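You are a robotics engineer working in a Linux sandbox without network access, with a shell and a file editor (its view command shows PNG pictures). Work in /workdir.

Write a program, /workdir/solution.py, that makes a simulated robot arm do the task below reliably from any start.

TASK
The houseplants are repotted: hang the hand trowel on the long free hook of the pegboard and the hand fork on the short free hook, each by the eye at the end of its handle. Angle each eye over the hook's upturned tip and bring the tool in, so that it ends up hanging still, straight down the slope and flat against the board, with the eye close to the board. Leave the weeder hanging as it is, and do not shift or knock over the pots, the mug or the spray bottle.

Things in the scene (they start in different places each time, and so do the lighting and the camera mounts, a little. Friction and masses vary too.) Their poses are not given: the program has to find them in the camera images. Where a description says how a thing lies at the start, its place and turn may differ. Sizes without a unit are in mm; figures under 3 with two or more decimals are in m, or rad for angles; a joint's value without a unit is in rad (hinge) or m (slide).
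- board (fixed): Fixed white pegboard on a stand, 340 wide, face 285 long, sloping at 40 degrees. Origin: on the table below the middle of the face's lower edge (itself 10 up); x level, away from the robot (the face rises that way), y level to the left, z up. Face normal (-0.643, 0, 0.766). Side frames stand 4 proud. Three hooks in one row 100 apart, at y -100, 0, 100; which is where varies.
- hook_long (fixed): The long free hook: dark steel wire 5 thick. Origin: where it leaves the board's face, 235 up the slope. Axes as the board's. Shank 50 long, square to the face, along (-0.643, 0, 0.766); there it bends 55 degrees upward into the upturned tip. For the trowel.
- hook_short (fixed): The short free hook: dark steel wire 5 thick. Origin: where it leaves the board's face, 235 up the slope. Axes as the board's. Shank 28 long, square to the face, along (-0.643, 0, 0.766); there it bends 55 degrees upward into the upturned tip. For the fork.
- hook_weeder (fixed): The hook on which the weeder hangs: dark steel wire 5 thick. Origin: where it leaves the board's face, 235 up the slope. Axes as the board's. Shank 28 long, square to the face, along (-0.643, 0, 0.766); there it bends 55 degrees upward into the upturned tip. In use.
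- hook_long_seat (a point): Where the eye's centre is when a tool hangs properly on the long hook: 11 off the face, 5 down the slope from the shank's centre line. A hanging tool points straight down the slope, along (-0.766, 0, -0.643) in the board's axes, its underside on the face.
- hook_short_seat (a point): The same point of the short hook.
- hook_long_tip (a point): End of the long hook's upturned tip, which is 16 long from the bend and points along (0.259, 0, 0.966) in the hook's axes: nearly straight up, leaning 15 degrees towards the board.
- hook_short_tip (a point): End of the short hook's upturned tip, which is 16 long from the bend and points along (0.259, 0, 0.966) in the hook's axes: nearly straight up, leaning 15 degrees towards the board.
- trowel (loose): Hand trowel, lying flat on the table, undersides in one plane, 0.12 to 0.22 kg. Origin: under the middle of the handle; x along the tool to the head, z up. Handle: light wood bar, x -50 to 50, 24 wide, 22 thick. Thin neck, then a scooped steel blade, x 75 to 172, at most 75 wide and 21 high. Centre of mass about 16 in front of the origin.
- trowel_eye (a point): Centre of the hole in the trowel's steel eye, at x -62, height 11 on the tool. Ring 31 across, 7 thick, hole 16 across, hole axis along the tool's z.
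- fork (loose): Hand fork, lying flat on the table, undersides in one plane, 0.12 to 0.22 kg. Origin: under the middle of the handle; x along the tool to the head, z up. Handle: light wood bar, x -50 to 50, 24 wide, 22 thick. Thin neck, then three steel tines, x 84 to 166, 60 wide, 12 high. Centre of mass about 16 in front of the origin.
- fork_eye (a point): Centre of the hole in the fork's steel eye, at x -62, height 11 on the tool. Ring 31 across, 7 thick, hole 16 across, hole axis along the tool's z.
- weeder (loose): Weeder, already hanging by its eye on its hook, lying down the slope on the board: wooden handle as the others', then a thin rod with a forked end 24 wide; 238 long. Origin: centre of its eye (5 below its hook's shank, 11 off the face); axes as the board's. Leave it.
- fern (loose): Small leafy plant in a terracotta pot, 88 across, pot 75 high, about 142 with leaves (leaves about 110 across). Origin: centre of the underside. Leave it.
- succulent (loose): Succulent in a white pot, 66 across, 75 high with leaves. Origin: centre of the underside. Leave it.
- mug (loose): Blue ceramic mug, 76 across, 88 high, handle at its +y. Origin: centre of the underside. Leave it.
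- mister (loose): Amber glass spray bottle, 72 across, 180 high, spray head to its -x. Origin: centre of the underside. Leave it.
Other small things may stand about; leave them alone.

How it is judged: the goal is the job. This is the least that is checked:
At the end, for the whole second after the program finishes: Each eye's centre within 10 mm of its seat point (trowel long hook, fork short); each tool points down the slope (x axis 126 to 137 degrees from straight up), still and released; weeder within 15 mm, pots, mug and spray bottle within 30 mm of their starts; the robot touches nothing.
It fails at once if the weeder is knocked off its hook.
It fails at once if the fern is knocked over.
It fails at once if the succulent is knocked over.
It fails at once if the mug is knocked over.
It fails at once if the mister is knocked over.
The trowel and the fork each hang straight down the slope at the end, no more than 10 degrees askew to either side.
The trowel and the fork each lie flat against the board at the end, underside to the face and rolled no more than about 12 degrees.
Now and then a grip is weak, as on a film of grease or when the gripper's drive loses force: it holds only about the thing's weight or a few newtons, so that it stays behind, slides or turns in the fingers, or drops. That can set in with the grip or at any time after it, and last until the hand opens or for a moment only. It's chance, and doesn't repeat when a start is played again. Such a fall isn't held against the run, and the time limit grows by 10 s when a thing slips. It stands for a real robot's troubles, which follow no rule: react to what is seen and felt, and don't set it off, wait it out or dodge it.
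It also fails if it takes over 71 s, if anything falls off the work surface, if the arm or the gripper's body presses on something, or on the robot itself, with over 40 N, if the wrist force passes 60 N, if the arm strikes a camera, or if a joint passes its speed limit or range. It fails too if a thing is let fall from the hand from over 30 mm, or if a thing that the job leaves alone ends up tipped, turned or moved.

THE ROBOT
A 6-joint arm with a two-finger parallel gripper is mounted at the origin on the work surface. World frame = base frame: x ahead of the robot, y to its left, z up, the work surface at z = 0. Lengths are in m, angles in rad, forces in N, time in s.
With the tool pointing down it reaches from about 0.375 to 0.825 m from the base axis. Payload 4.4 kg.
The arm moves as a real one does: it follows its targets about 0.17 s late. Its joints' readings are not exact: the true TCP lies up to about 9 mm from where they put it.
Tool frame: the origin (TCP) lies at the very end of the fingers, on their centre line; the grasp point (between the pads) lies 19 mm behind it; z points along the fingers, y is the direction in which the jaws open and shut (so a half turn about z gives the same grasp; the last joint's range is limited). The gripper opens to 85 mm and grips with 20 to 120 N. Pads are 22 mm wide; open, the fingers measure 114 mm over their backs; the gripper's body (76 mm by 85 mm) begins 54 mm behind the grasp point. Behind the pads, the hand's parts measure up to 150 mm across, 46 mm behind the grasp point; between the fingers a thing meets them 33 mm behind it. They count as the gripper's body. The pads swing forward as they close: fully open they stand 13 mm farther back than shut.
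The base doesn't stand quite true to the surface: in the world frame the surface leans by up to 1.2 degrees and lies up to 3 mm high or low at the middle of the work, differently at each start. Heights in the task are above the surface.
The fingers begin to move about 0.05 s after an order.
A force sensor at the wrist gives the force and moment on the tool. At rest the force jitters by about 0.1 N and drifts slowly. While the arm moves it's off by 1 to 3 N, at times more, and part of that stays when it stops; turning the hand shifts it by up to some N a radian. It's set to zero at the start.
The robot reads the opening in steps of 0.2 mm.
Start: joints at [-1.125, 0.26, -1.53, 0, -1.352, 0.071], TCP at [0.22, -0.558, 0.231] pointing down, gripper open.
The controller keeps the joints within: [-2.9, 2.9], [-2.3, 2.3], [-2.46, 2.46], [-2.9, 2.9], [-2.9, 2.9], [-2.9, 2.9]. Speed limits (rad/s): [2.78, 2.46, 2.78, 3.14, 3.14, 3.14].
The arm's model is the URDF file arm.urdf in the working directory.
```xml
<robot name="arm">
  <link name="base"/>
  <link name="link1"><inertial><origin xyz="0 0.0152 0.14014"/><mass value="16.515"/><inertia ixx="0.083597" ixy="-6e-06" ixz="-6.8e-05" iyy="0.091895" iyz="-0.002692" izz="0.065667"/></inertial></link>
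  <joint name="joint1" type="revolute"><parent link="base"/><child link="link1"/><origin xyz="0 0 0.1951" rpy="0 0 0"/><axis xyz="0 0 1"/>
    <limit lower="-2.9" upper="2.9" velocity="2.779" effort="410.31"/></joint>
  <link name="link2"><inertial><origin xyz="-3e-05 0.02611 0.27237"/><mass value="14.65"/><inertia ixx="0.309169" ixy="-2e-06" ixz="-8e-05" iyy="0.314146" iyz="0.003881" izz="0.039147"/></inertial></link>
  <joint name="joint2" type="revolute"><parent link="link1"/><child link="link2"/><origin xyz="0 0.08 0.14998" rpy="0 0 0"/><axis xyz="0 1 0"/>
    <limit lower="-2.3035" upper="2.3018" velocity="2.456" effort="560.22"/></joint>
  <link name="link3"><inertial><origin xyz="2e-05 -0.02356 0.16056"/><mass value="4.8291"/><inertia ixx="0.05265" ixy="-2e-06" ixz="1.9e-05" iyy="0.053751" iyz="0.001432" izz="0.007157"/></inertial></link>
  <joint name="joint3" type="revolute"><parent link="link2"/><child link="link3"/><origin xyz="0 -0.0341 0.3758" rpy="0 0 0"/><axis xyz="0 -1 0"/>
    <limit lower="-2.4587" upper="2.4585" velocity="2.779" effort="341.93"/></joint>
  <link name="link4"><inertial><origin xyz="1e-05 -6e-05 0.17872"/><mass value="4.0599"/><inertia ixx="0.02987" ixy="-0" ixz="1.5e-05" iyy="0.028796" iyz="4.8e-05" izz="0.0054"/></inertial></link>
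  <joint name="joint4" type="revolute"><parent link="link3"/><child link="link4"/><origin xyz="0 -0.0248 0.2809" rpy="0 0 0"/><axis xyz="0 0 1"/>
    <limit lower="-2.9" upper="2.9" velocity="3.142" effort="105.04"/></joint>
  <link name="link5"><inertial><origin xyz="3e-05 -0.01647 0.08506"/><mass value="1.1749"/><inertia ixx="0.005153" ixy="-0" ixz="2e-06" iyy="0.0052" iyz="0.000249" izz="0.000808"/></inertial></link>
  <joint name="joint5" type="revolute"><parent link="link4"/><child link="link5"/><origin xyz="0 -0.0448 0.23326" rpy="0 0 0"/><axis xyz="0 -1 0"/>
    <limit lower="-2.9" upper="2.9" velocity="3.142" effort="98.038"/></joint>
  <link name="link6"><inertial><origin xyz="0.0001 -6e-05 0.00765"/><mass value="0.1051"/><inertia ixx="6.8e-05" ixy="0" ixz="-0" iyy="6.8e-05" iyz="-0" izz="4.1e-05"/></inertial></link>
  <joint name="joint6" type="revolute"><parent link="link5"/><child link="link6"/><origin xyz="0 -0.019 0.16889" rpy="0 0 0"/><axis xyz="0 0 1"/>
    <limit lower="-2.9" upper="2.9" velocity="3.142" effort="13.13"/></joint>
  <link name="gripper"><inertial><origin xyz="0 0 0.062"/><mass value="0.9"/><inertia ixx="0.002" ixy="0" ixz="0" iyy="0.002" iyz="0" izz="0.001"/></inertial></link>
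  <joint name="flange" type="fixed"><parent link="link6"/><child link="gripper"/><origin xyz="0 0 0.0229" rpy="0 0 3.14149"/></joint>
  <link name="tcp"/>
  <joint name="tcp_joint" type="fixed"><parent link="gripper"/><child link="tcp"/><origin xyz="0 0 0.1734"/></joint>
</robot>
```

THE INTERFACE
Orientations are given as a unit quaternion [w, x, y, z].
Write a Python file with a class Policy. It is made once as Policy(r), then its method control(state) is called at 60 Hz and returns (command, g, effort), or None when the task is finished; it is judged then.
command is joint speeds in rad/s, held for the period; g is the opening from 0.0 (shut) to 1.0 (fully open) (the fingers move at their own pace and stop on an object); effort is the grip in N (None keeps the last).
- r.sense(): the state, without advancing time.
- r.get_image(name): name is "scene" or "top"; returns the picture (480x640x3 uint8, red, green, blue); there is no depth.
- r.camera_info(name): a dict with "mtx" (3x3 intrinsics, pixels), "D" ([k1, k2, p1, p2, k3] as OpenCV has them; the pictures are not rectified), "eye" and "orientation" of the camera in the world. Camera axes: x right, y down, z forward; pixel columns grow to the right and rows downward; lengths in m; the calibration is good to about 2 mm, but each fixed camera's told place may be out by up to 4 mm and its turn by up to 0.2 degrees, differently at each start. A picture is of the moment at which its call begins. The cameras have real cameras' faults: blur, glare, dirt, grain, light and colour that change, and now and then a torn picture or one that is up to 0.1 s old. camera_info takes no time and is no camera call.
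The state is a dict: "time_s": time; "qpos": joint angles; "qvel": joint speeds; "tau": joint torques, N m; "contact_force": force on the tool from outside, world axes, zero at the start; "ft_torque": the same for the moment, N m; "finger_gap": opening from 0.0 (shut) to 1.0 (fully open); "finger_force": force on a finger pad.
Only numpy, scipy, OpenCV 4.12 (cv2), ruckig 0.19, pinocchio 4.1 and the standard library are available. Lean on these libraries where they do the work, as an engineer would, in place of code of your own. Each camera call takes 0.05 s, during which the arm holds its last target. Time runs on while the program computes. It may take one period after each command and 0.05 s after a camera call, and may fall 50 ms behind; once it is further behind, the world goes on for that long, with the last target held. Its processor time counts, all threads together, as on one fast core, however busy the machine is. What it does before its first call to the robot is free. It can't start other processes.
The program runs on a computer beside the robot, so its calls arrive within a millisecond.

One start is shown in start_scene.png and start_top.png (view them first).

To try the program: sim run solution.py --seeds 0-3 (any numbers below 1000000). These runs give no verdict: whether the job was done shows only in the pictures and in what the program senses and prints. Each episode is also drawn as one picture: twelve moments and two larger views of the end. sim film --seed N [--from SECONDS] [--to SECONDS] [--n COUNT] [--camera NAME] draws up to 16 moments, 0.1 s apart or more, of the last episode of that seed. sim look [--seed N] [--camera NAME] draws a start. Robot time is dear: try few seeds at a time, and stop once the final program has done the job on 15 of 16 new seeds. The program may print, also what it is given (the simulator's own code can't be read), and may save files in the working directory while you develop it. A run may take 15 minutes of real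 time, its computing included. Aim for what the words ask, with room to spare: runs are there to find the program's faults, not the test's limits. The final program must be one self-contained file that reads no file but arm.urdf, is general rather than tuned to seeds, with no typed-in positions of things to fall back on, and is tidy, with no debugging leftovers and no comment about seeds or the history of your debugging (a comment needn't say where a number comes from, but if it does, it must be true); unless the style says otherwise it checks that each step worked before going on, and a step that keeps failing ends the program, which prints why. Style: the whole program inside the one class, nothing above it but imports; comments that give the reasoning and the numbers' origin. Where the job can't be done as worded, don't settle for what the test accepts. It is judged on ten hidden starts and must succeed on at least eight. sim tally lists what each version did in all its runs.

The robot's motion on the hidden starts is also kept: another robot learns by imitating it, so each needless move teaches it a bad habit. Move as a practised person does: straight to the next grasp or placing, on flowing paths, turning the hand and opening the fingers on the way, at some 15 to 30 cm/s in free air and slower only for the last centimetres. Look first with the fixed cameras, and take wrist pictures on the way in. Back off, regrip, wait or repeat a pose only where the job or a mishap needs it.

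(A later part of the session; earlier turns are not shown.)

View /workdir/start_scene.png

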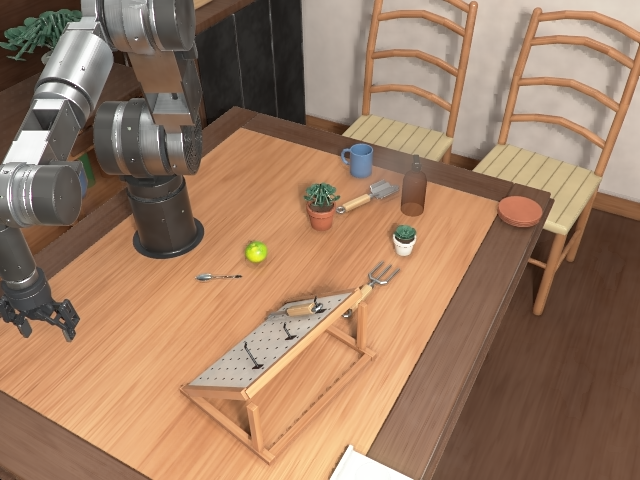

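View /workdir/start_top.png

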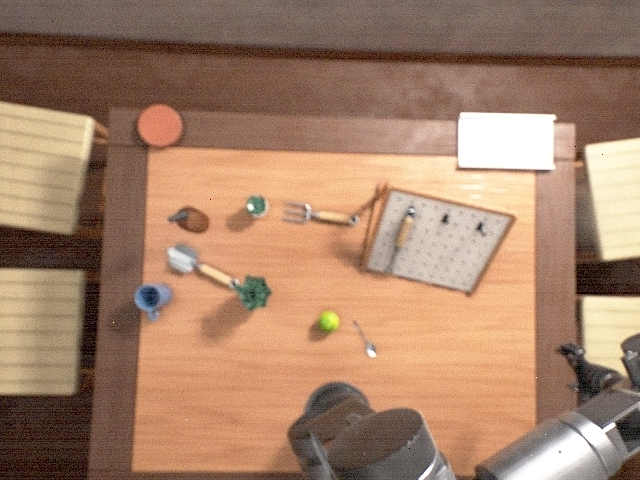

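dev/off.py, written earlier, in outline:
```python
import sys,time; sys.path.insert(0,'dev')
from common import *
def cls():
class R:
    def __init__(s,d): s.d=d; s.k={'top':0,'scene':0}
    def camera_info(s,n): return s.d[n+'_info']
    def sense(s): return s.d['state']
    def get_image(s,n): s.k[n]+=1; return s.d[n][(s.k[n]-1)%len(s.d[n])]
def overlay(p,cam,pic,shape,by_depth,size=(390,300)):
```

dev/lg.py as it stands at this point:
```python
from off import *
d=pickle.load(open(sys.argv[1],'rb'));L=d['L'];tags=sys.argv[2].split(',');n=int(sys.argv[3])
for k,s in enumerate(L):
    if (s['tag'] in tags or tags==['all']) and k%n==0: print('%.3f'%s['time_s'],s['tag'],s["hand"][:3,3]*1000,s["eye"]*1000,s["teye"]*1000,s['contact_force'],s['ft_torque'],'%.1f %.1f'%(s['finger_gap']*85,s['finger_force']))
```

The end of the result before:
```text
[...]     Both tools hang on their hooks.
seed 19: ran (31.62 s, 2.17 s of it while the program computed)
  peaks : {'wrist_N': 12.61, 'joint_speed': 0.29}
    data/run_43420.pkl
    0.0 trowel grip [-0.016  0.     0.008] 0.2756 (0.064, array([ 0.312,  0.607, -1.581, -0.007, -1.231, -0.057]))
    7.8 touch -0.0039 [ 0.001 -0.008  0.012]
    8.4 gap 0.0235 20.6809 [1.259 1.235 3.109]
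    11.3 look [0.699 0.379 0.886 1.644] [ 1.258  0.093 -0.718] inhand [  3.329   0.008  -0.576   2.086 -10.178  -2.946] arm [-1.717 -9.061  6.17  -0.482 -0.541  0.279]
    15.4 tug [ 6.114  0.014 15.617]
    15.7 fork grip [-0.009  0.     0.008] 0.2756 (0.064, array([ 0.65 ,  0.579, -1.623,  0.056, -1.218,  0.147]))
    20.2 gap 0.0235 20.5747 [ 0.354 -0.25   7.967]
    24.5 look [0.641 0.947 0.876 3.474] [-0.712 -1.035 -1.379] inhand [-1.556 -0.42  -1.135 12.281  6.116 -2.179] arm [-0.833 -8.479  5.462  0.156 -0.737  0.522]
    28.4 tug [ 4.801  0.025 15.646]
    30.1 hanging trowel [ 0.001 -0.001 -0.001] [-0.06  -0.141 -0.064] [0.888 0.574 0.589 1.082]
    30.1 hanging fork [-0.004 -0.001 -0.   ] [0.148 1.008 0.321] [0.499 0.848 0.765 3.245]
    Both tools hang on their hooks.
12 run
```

```bash
cd /workdir; ls -t pics/film_* | head -12; cat > dev/kv.py <<'E'
from off import *
P=cls()
def restore(fn):
    d=pickle.load(open(fn,'rb'));p=P(R({'top_info':d['info']['top'],'scene_info':d['info']['scene'],'state':d['L'][0]}));p.hook_y=d['hook_y'];p.bystanders=d['by'];p.mug_handle=3.;p.note=lambda*a:print(*a);p.keep=lambda**k:0;return d,p
def setk(p,k,d):
    p.x=k['x'].copy();p.P=k['P'].copy();p.anchor=dict(k['anchor']);p.state=dict(p.state,qpos=k['q']);p.backdrop={c:v.astype('f') for c,v in k['backdrop'].items()};p.bare={c:v.astype('f') for c,v in d['kept'][0]['backdrop'].items()}
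    return {c:v.astype('f') for c,v in k['pictures'].items()}
def show(p,pics,centre,rad=(70,50),arm=True):
    row=[]
    for c in p.CAMERAS:
        V=np.linalg.inv(p.frame(c));u,v=p.pixels(c,p.apply(V,centre)).astype(int);S=6;l,t=u-rad[0],v-rad[1]
        im=cv2.resize(np.clip(np.exp(pics[c][t:v+rad[1],l:u+rad[0]])-8,0,255).astype(np.uint8),None,fx=S,fy=S,interpolation=cv2.INTER_CUBIC)[...,::-1].copy()
        items=[(p.frame('face'),[x for x in p.board_shape(p.hook_y) if x[0] in(0,1,2)],(0,200,0))]+[(p.frame(n),p.shapes[n],(255,0,0)) for n in p.anchor]
        if arm: items.append((np.eye(4),[(0,h) for h in p.arm_hulls(p.state['qpos'],.024)],(0,0,255)))
        for T,sh,col in items:
            for _,pts in sh:
                at=(p.pixels(c,p.apply(V@T,pts/1000))-(l,t)+.5)*S-.5;cv2.polylines(im,[cv2.convexHull(np.round(at).astype(np.int32))],True,col,1)
        row.append(im)
    return np.hstack(row)
if __name__=='__main__':
    rows=[]
    for a in sys.argv[1:]:
        f,i=a.split(':');d,p=restore(f'data/run_{f}.pkl');k=d['kept'][int(i)];pics=setk(p,k,d)
        if k.get('final'):
            rows.append(show(p,pics,p.frame('face')[:3,3]+(-.04,0,-.02)))
        else:
            p.look=lambda:(pics,p.arm_hulls(k['q'],.024));p.look_at_held(k['name']);rows.append(show(p,pics,p.apply(p.frame(k['name']),(-.02,0,0))))
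    cv2.imwrite('pics/z.png',np.vstack(rows))
E
python3 dev/kv.py 41518:2 41484:1 41484:2; python3 dev/lg.py data/run_41863.pkl all 4 | tail -42 | cut -c1-30,50-
```

View /workdir/pics/z.png

```text
pics/film_100_19.png
pics/film_100_18.png
pics/film_100_17.png
pics/film_100_16.png
pics/film_100_15.png
pics/film_100_14.png
pics/film_100_13.png
pics/film_100_12.png
pics/film_100_11.png
pics/film_100_10.png
pics/film_100_9.png
pics/film_100_8.png
look [0.71  3.385 0.    0.   ] [ 1.377  2.692 -1.891] inhand [ -0.408   0.53   -2.142  -3.768 -21.399  -9.719] arm [-5.227 -9.856  4.843 -1.062 -2.741  0.387]
look [0.752 2.799 0.    0.   ] [ 4.327 -0.013 -0.734] inhand [  3.398   0.443  -1.239  -6.32  -80.831  -9.561] arm [-5.352 -9.634  4.508 -1.109 -2.896  0.343]
22.083  [526.056  25.494   5.20. 0.] [ 0.399  0.481 -1.092] [-0.076 -0.051 -0.001] 23.5 19.8
22.150  [525.166  25.131   6.00. 0.] [-0.135  0.405 -1.168] [-0.045 -0.138 -0.   ] 23.5 19.8
22.217  [525.204  25.12    6.00. 0.] [-1.402 -0.101 -1.851] [-0.085 -0.039 -0.014] 23.5 19.8
22.283  [527.152  25.121   5.80. 0.] [ 0.401 -0.047 -0.58 ] [-0.085 -0.157  0.002] 23.5 19.8
22.350  [528.307  25.124   5.60. 0.] [ 0.047  0.132 -0.748] [-0.09  -0.134 -0.008] 23.5 19.8
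22.417  [528.634  25.107   5.30. 0.] [ 0.286 -0.344 -1.203] [-0.079 -0.124 -0.015] 23.5 19.8
22.483  [528.613  25.091   4.80. 0.] [ 0.03   0.347 -1.202] [-0.084 -0.135 -0.007] 23.5 19.8
22.550  [528.564  25.073   4.50. 0.] [-0.077  0.2   34.217] [0.681 0.63  0.03 ] 23.5 24.1
22.692  [528.56   25.078   4.50. 0.] [-0.882  0.531 39.595] [0.769 0.759 0.037] 23.5 24.8
22.758  [528.559  25.074   4.50. 0.] [-0.5    0.672 39.439] [0.769 0.757 0.007] 23.5 24.8
22.825  [528.57   25.073   4.50. 0.] [-0.546  0.463 39.518] [0.777 0.779 0.027] 23.5 24.8
22.892  [528.559  25.069   4.50. 0.] [-0.684  0.603 39.033] [0.754 0.771 0.027] 23.5 24.8
22.958  [528.372  25.095   5.00. 0.] [ 0.714 -0.515 -1.71 ] [-0.102 -0.178  0.   ] 23.5 19.8
23.025  [525.92   25.197   8.20. 0.] [-0.688  1.905 -1.809] [-0.093 -0.119 -0.003] 22.1 74.4
23.092  [523.895  25.397  14.50. 0.] [-0.763  0.527 -1.632] [-0.089 -0.092  0.002] 22.1 73.9
23.158  [524.528  25.665  22.40. 0.] [-0.437  0.825 -1.851] [-0.08  -0.056  0.013] 22.1 73.9
23.225  [527.724  25.933  29.40. 0.] [-0.41   0.597 -1.845] [-0.087 -0.113  0.007] 22.1 73.9
23.292  [530.445  26.102  32.80. 0.] [ 0.603  0.277 -0.592] [-0.075 -0.166 -0.019] 22.1 74.0
23.358  [530.62   26.086  31.80. 0.] [-0.821  0.655 -1.096] [-0.083 -0.044  0.016] 22.1 74.0
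23.425  [531.711  25.948  27.30. 0.] [ 0.297  0.528 -1.255] [-0.086 -0.16  -0.007] 22.1 74.0
23.492  [530.981  25.74   21.00. 0.] [ 1.073  0.739 -1.671] [-0.085 -0.155  0.   ] 22.1 74.0
23.558  [529.097  25.523  14.90. 0.] [-0.246  0.442 -1.781] [-0.094 -0.126 -0.005] 22.1 74.0
23.625  [527.598  24.966  10.80. 0.] [-0.615 -0.18  -1.299] [-0.111 -0.111  0.017] 22.1 74.0
23.692  [527.182  24.836   9.20. 0.] [-0.376 -0.233 -1.871] [-0.099 -0.117  0.002] 22.1 74.0
23.758  [527.5    24.836   9.10. 0.] [-0.471 -0.117 -1.251] [-0.106 -0.123  0.021] 22.1 74.0
23.825  [527.741  24.832   9.10. 0.] [-0.122  0.111 -1.114] [-0.096 -0.116  0.002] 22.1 74.0
23.892  [528.042  24.836   9.10. 0.] [-0.437  0.131 -1.631] [-0.076 -0.126 -0.006] 22.1 74.0
23.958  [528.525  24.839   9.30. 0.] [ 0.046  0.301 -1.294] [-0.086 -0.115 -0.018] 22.1 74.0
24.025  [529.123  24.859   9.60. 0.] [-0.284  0.091 -1.099] [-0.07  -0.128  0.004] 22.1 74.0
24.092  [529.693  24.997   9.90. 0.] [-0.141 -0.091 -1.5  ] [-0.1   -0.141  0.008] 22.1 74.0
24.158  [530.111  25.253  10.00. 0.] [ 0.088 -0.147 -1.326] [-0.079 -0.127 -0.008] 22.1 74.0
24.225  [530.451  25.369   9.90. 0.] [-0.19   0.027 -1.265] [-0.083 -0.129 -0.008] 22.1 74.0
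24.292  [530.81   25.374   9.90. 0.] [-0.415 -0.03  -1.476] [-0.092 -0.119  0.003] 22.1 74.0
24.358  [531.16   25.381   9.90. 0.] [-0.591  0.082 -1.31 ] [-0.075 -0.105  0.009] 22.1 74.0
24.425  [531.513  25.377   9.80. 0.] [-0.428  0.582 -1.234] [-0.084 -0.123  0.02 ] 22.1 74.0
24.492  [531.855  25.384   9.80. 0.] [ 0.085  0.032 -1.619] [-0.07  -0.134  0.004] 22.1 74.0
24.558  [532.206  25.385   9.80. 0.] [ 0.023  0.266 -1.133] [-0.083 -0.119 -0.006] 22.1 74.0
24.625  [532.431  25.378   9.50. 0.] [ 0.068  0.272 -1.392] [-0.092 -0.128  0.006] 22.1 74.0
24.692  [532.305  25.351   8.80. 0.] [ 0.415  0.264 -0.902] [-0.091 -0.121  0.01 ] 22.1 74.0
24.758  [531.534  25.279   7.30. 0.] [ 0.262  0.464 -1.83 ] [-0.09  -0.123 -0.019] 22.1 74.0
24.825  [530.268  25.184   5.60. 0.] [-0.185 -0.25  -1.926] [-0.084 -0.103 -0.001] 22.1 74.0
24.892  [529.748  25.115   4.60. 0.] [ 0.953  1.911 83.521] [ 1.801  1.517 -0.068] 22.1 84.8
```

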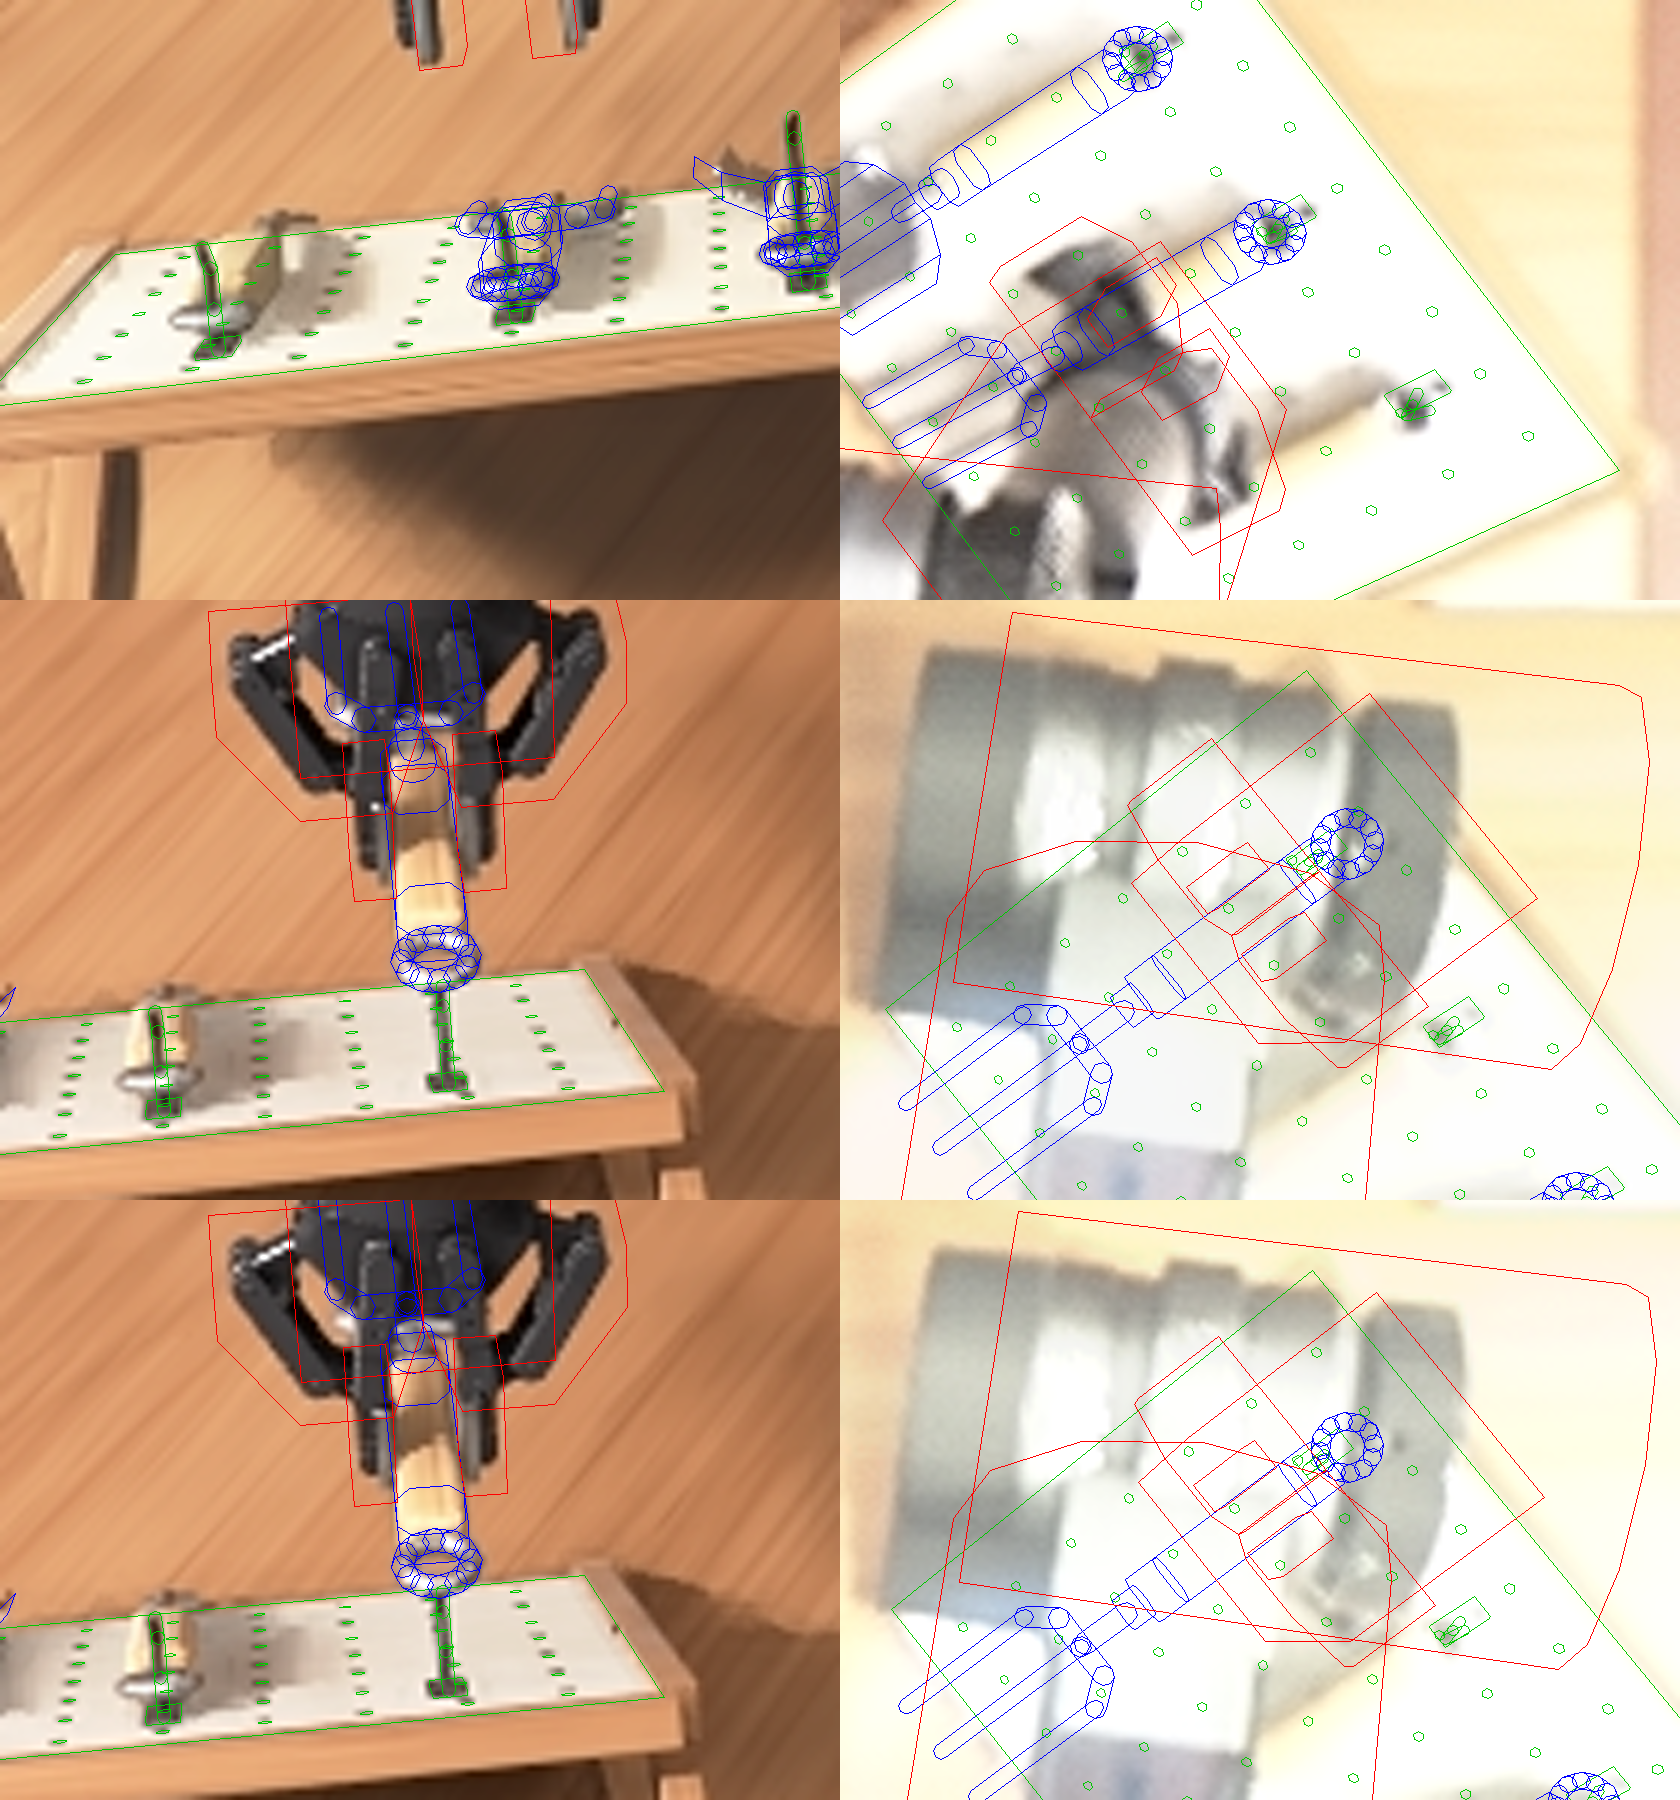

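```bash
cd /workdir; python3 dev/lg.py data/run_41484.pkl thread 2 | awk '$1>26 && $1<27.1' | cut -c1-7,42-; sim film --seed 9 --from 31.5 --to 32 --n 2 --camera top
```

View /workdir/pics/film_100_9.png

```text
26.242 ] [-32.248   2.353  49.517] [-31.301   2.627  48.943] [ 0.033 -0.022 -0.948] [0.111 0.072 0.   ] 22.1 73.8
26.275 ] [-32.251   2.359  49.515] [-30.889   2.6    48.664] [-0.258 -0.086 -0.783] [0.105 0.074 0.009] 22.1 73.8
26.308 ] [-32.252   2.363  49.519] [-30.426   2.533  48.365] [-0.024 -0.07  -0.849] [ 0.101  0.079 -0.008] 22.1 73.8
26.342 ] [-32.289   2.335  49.51 ] [-29.909   2.408  48.049] [ 0.118 -0.17  -0.901] [ 0.114  0.066 -0.005] 22.1 73.8
26.375 ] [-32.399   2.268  49.465] [-29.335   2.204  47.72 ] [-0.039 -0.329 -1.228] [ 0.108  0.092 -0.002] 22.1 73.8
26.408 ] [-32.649   2.181  49.363] [-28.695   1.901  47.384] [ 0.052 -0.262 -0.721] [0.12  0.063 0.017] 22.1 73.8
26.442 ] [-32.768   2.198  49.103] [-27.976   1.49   47.032] [ 0.143 -0.08  -0.622] [0.113 0.063 0.007] 22.1 73.8
26.475 ] [-32.722   2.352  48.644] [-27.149   1.033  46.622] [ 0.187  0.256 -0.097] [ 0.104  0.063 -0.006] 22.1 73.8
26.508 ] [-32.452   2.749  47.93 ] [-26.291   0.611  46.179] [ 0.591 -0.165 -0.011] [ 0.109  0.072 -0.014] 22.1 73.8
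26.542 ] [-31.971   3.366  46.954] [-25.386   0.274  45.672] [ 0.193 -0.778 -0.147] [0.08  0.078 0.003] 22.1 73.8
26.575 ] [-31.092   3.932  45.814] [-24.41    0.062  45.069] [-0.131 -0.538 -0.493] [ 0.075  0.071 -0.014] 22.1 73.8
26.608 ] [-29.689   4.269  44.638] [-23.352   0.     44.352] [ 0.287 -0.591 -0.403] [ 0.064  0.079 -0.003] 22.1 73.8
26.642 ] [-27.8     4.342  43.509] [-22.267   0.     43.592] [-0.238 -0.73   0.891] [0.086 0.067 0.012] 22.1 73.8
26.675 ] [-25.65    4.199  42.534] [-26.291   0.611  46.179] [-3.067  1.001  8.233] [-0.228  0.06  -0.082] 22.1 75.1
26.708 ] [-23.375   3.925  41.799] [-27.149   1.033  46.622] [-0.714  0.079 -1.547] [ 0.201  0.186 -0.001] 22.1 73.9
26.742 ] [-21.374   3.508  41.371] [-27.976   1.49   47.032] [ 1.397  0.25  -0.737] [0.148 0.025 0.009] 22.1 73.8
26.775 ] [-19.82    3.429  41.377] [-28.695   1.901  47.384] [-0.741  1.456 -2.603] [0.216 0.172 0.   ] 22.1 73.8
26.808 ] [-19.966   3.32   41.599] [-29.335   2.204  47.72 ] [ 0.413 -0.481 -0.573] [ 0.086  0.064 -0.006] 22.1 73.8
26.842 ] [-20.398   3.124  41.822] [-29.909   2.408  48.049] [ 0.075  0.085 -1.777] [0.118 0.05  0.005] 22.1 73.8
26.875 ] [-20.881   3.075  42.532] [-30.426   2.533  48.365] [ 0.056  0.512 -1.619] [0.101 0.068 0.003] 22.1 73.8
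26.908 ] [-21.32    2.951  43.788] [-30.889   2.6    48.665] [-0.776  0.604 -1.47 ] [ 0.134  0.125 -0.009] 22.1 73.8
26.942 ] [-22.494   2.485  45.194] [-31.301   2.627  48.943] [-0.915  0.619 -1.975] [ 0.17   0.132 -0.003] 22.1 73.8
26.975 ] [-24.637   1.795  46.544] [-31.301   2.627  48.943] [-0.192  0.637 -1.669] [0.158 0.102 0.006] 22.1 73.8
27.008 ] [-27.327   1.192  47.746] [-31.301   2.627  48.943] [ 0.647  0.639 -0.703] [ 0.118  0.068 -0.001] 22.1 73.8
27.042 ] [-29.99    0.768  48.762] [-31.301   2.627  48.943] [ 0.179 -0.57  -0.655] [0.099 0.063 0.001] 22.1 73.8
27.075 ] [-32.206   0.511  49.546] [-31.301   2.627  48.943] [ 0.923 -1.302 -0.652] [0.095 0.052 0.014] 22.1 73.8
picture: /workdir/pics/part_1_9.png
```

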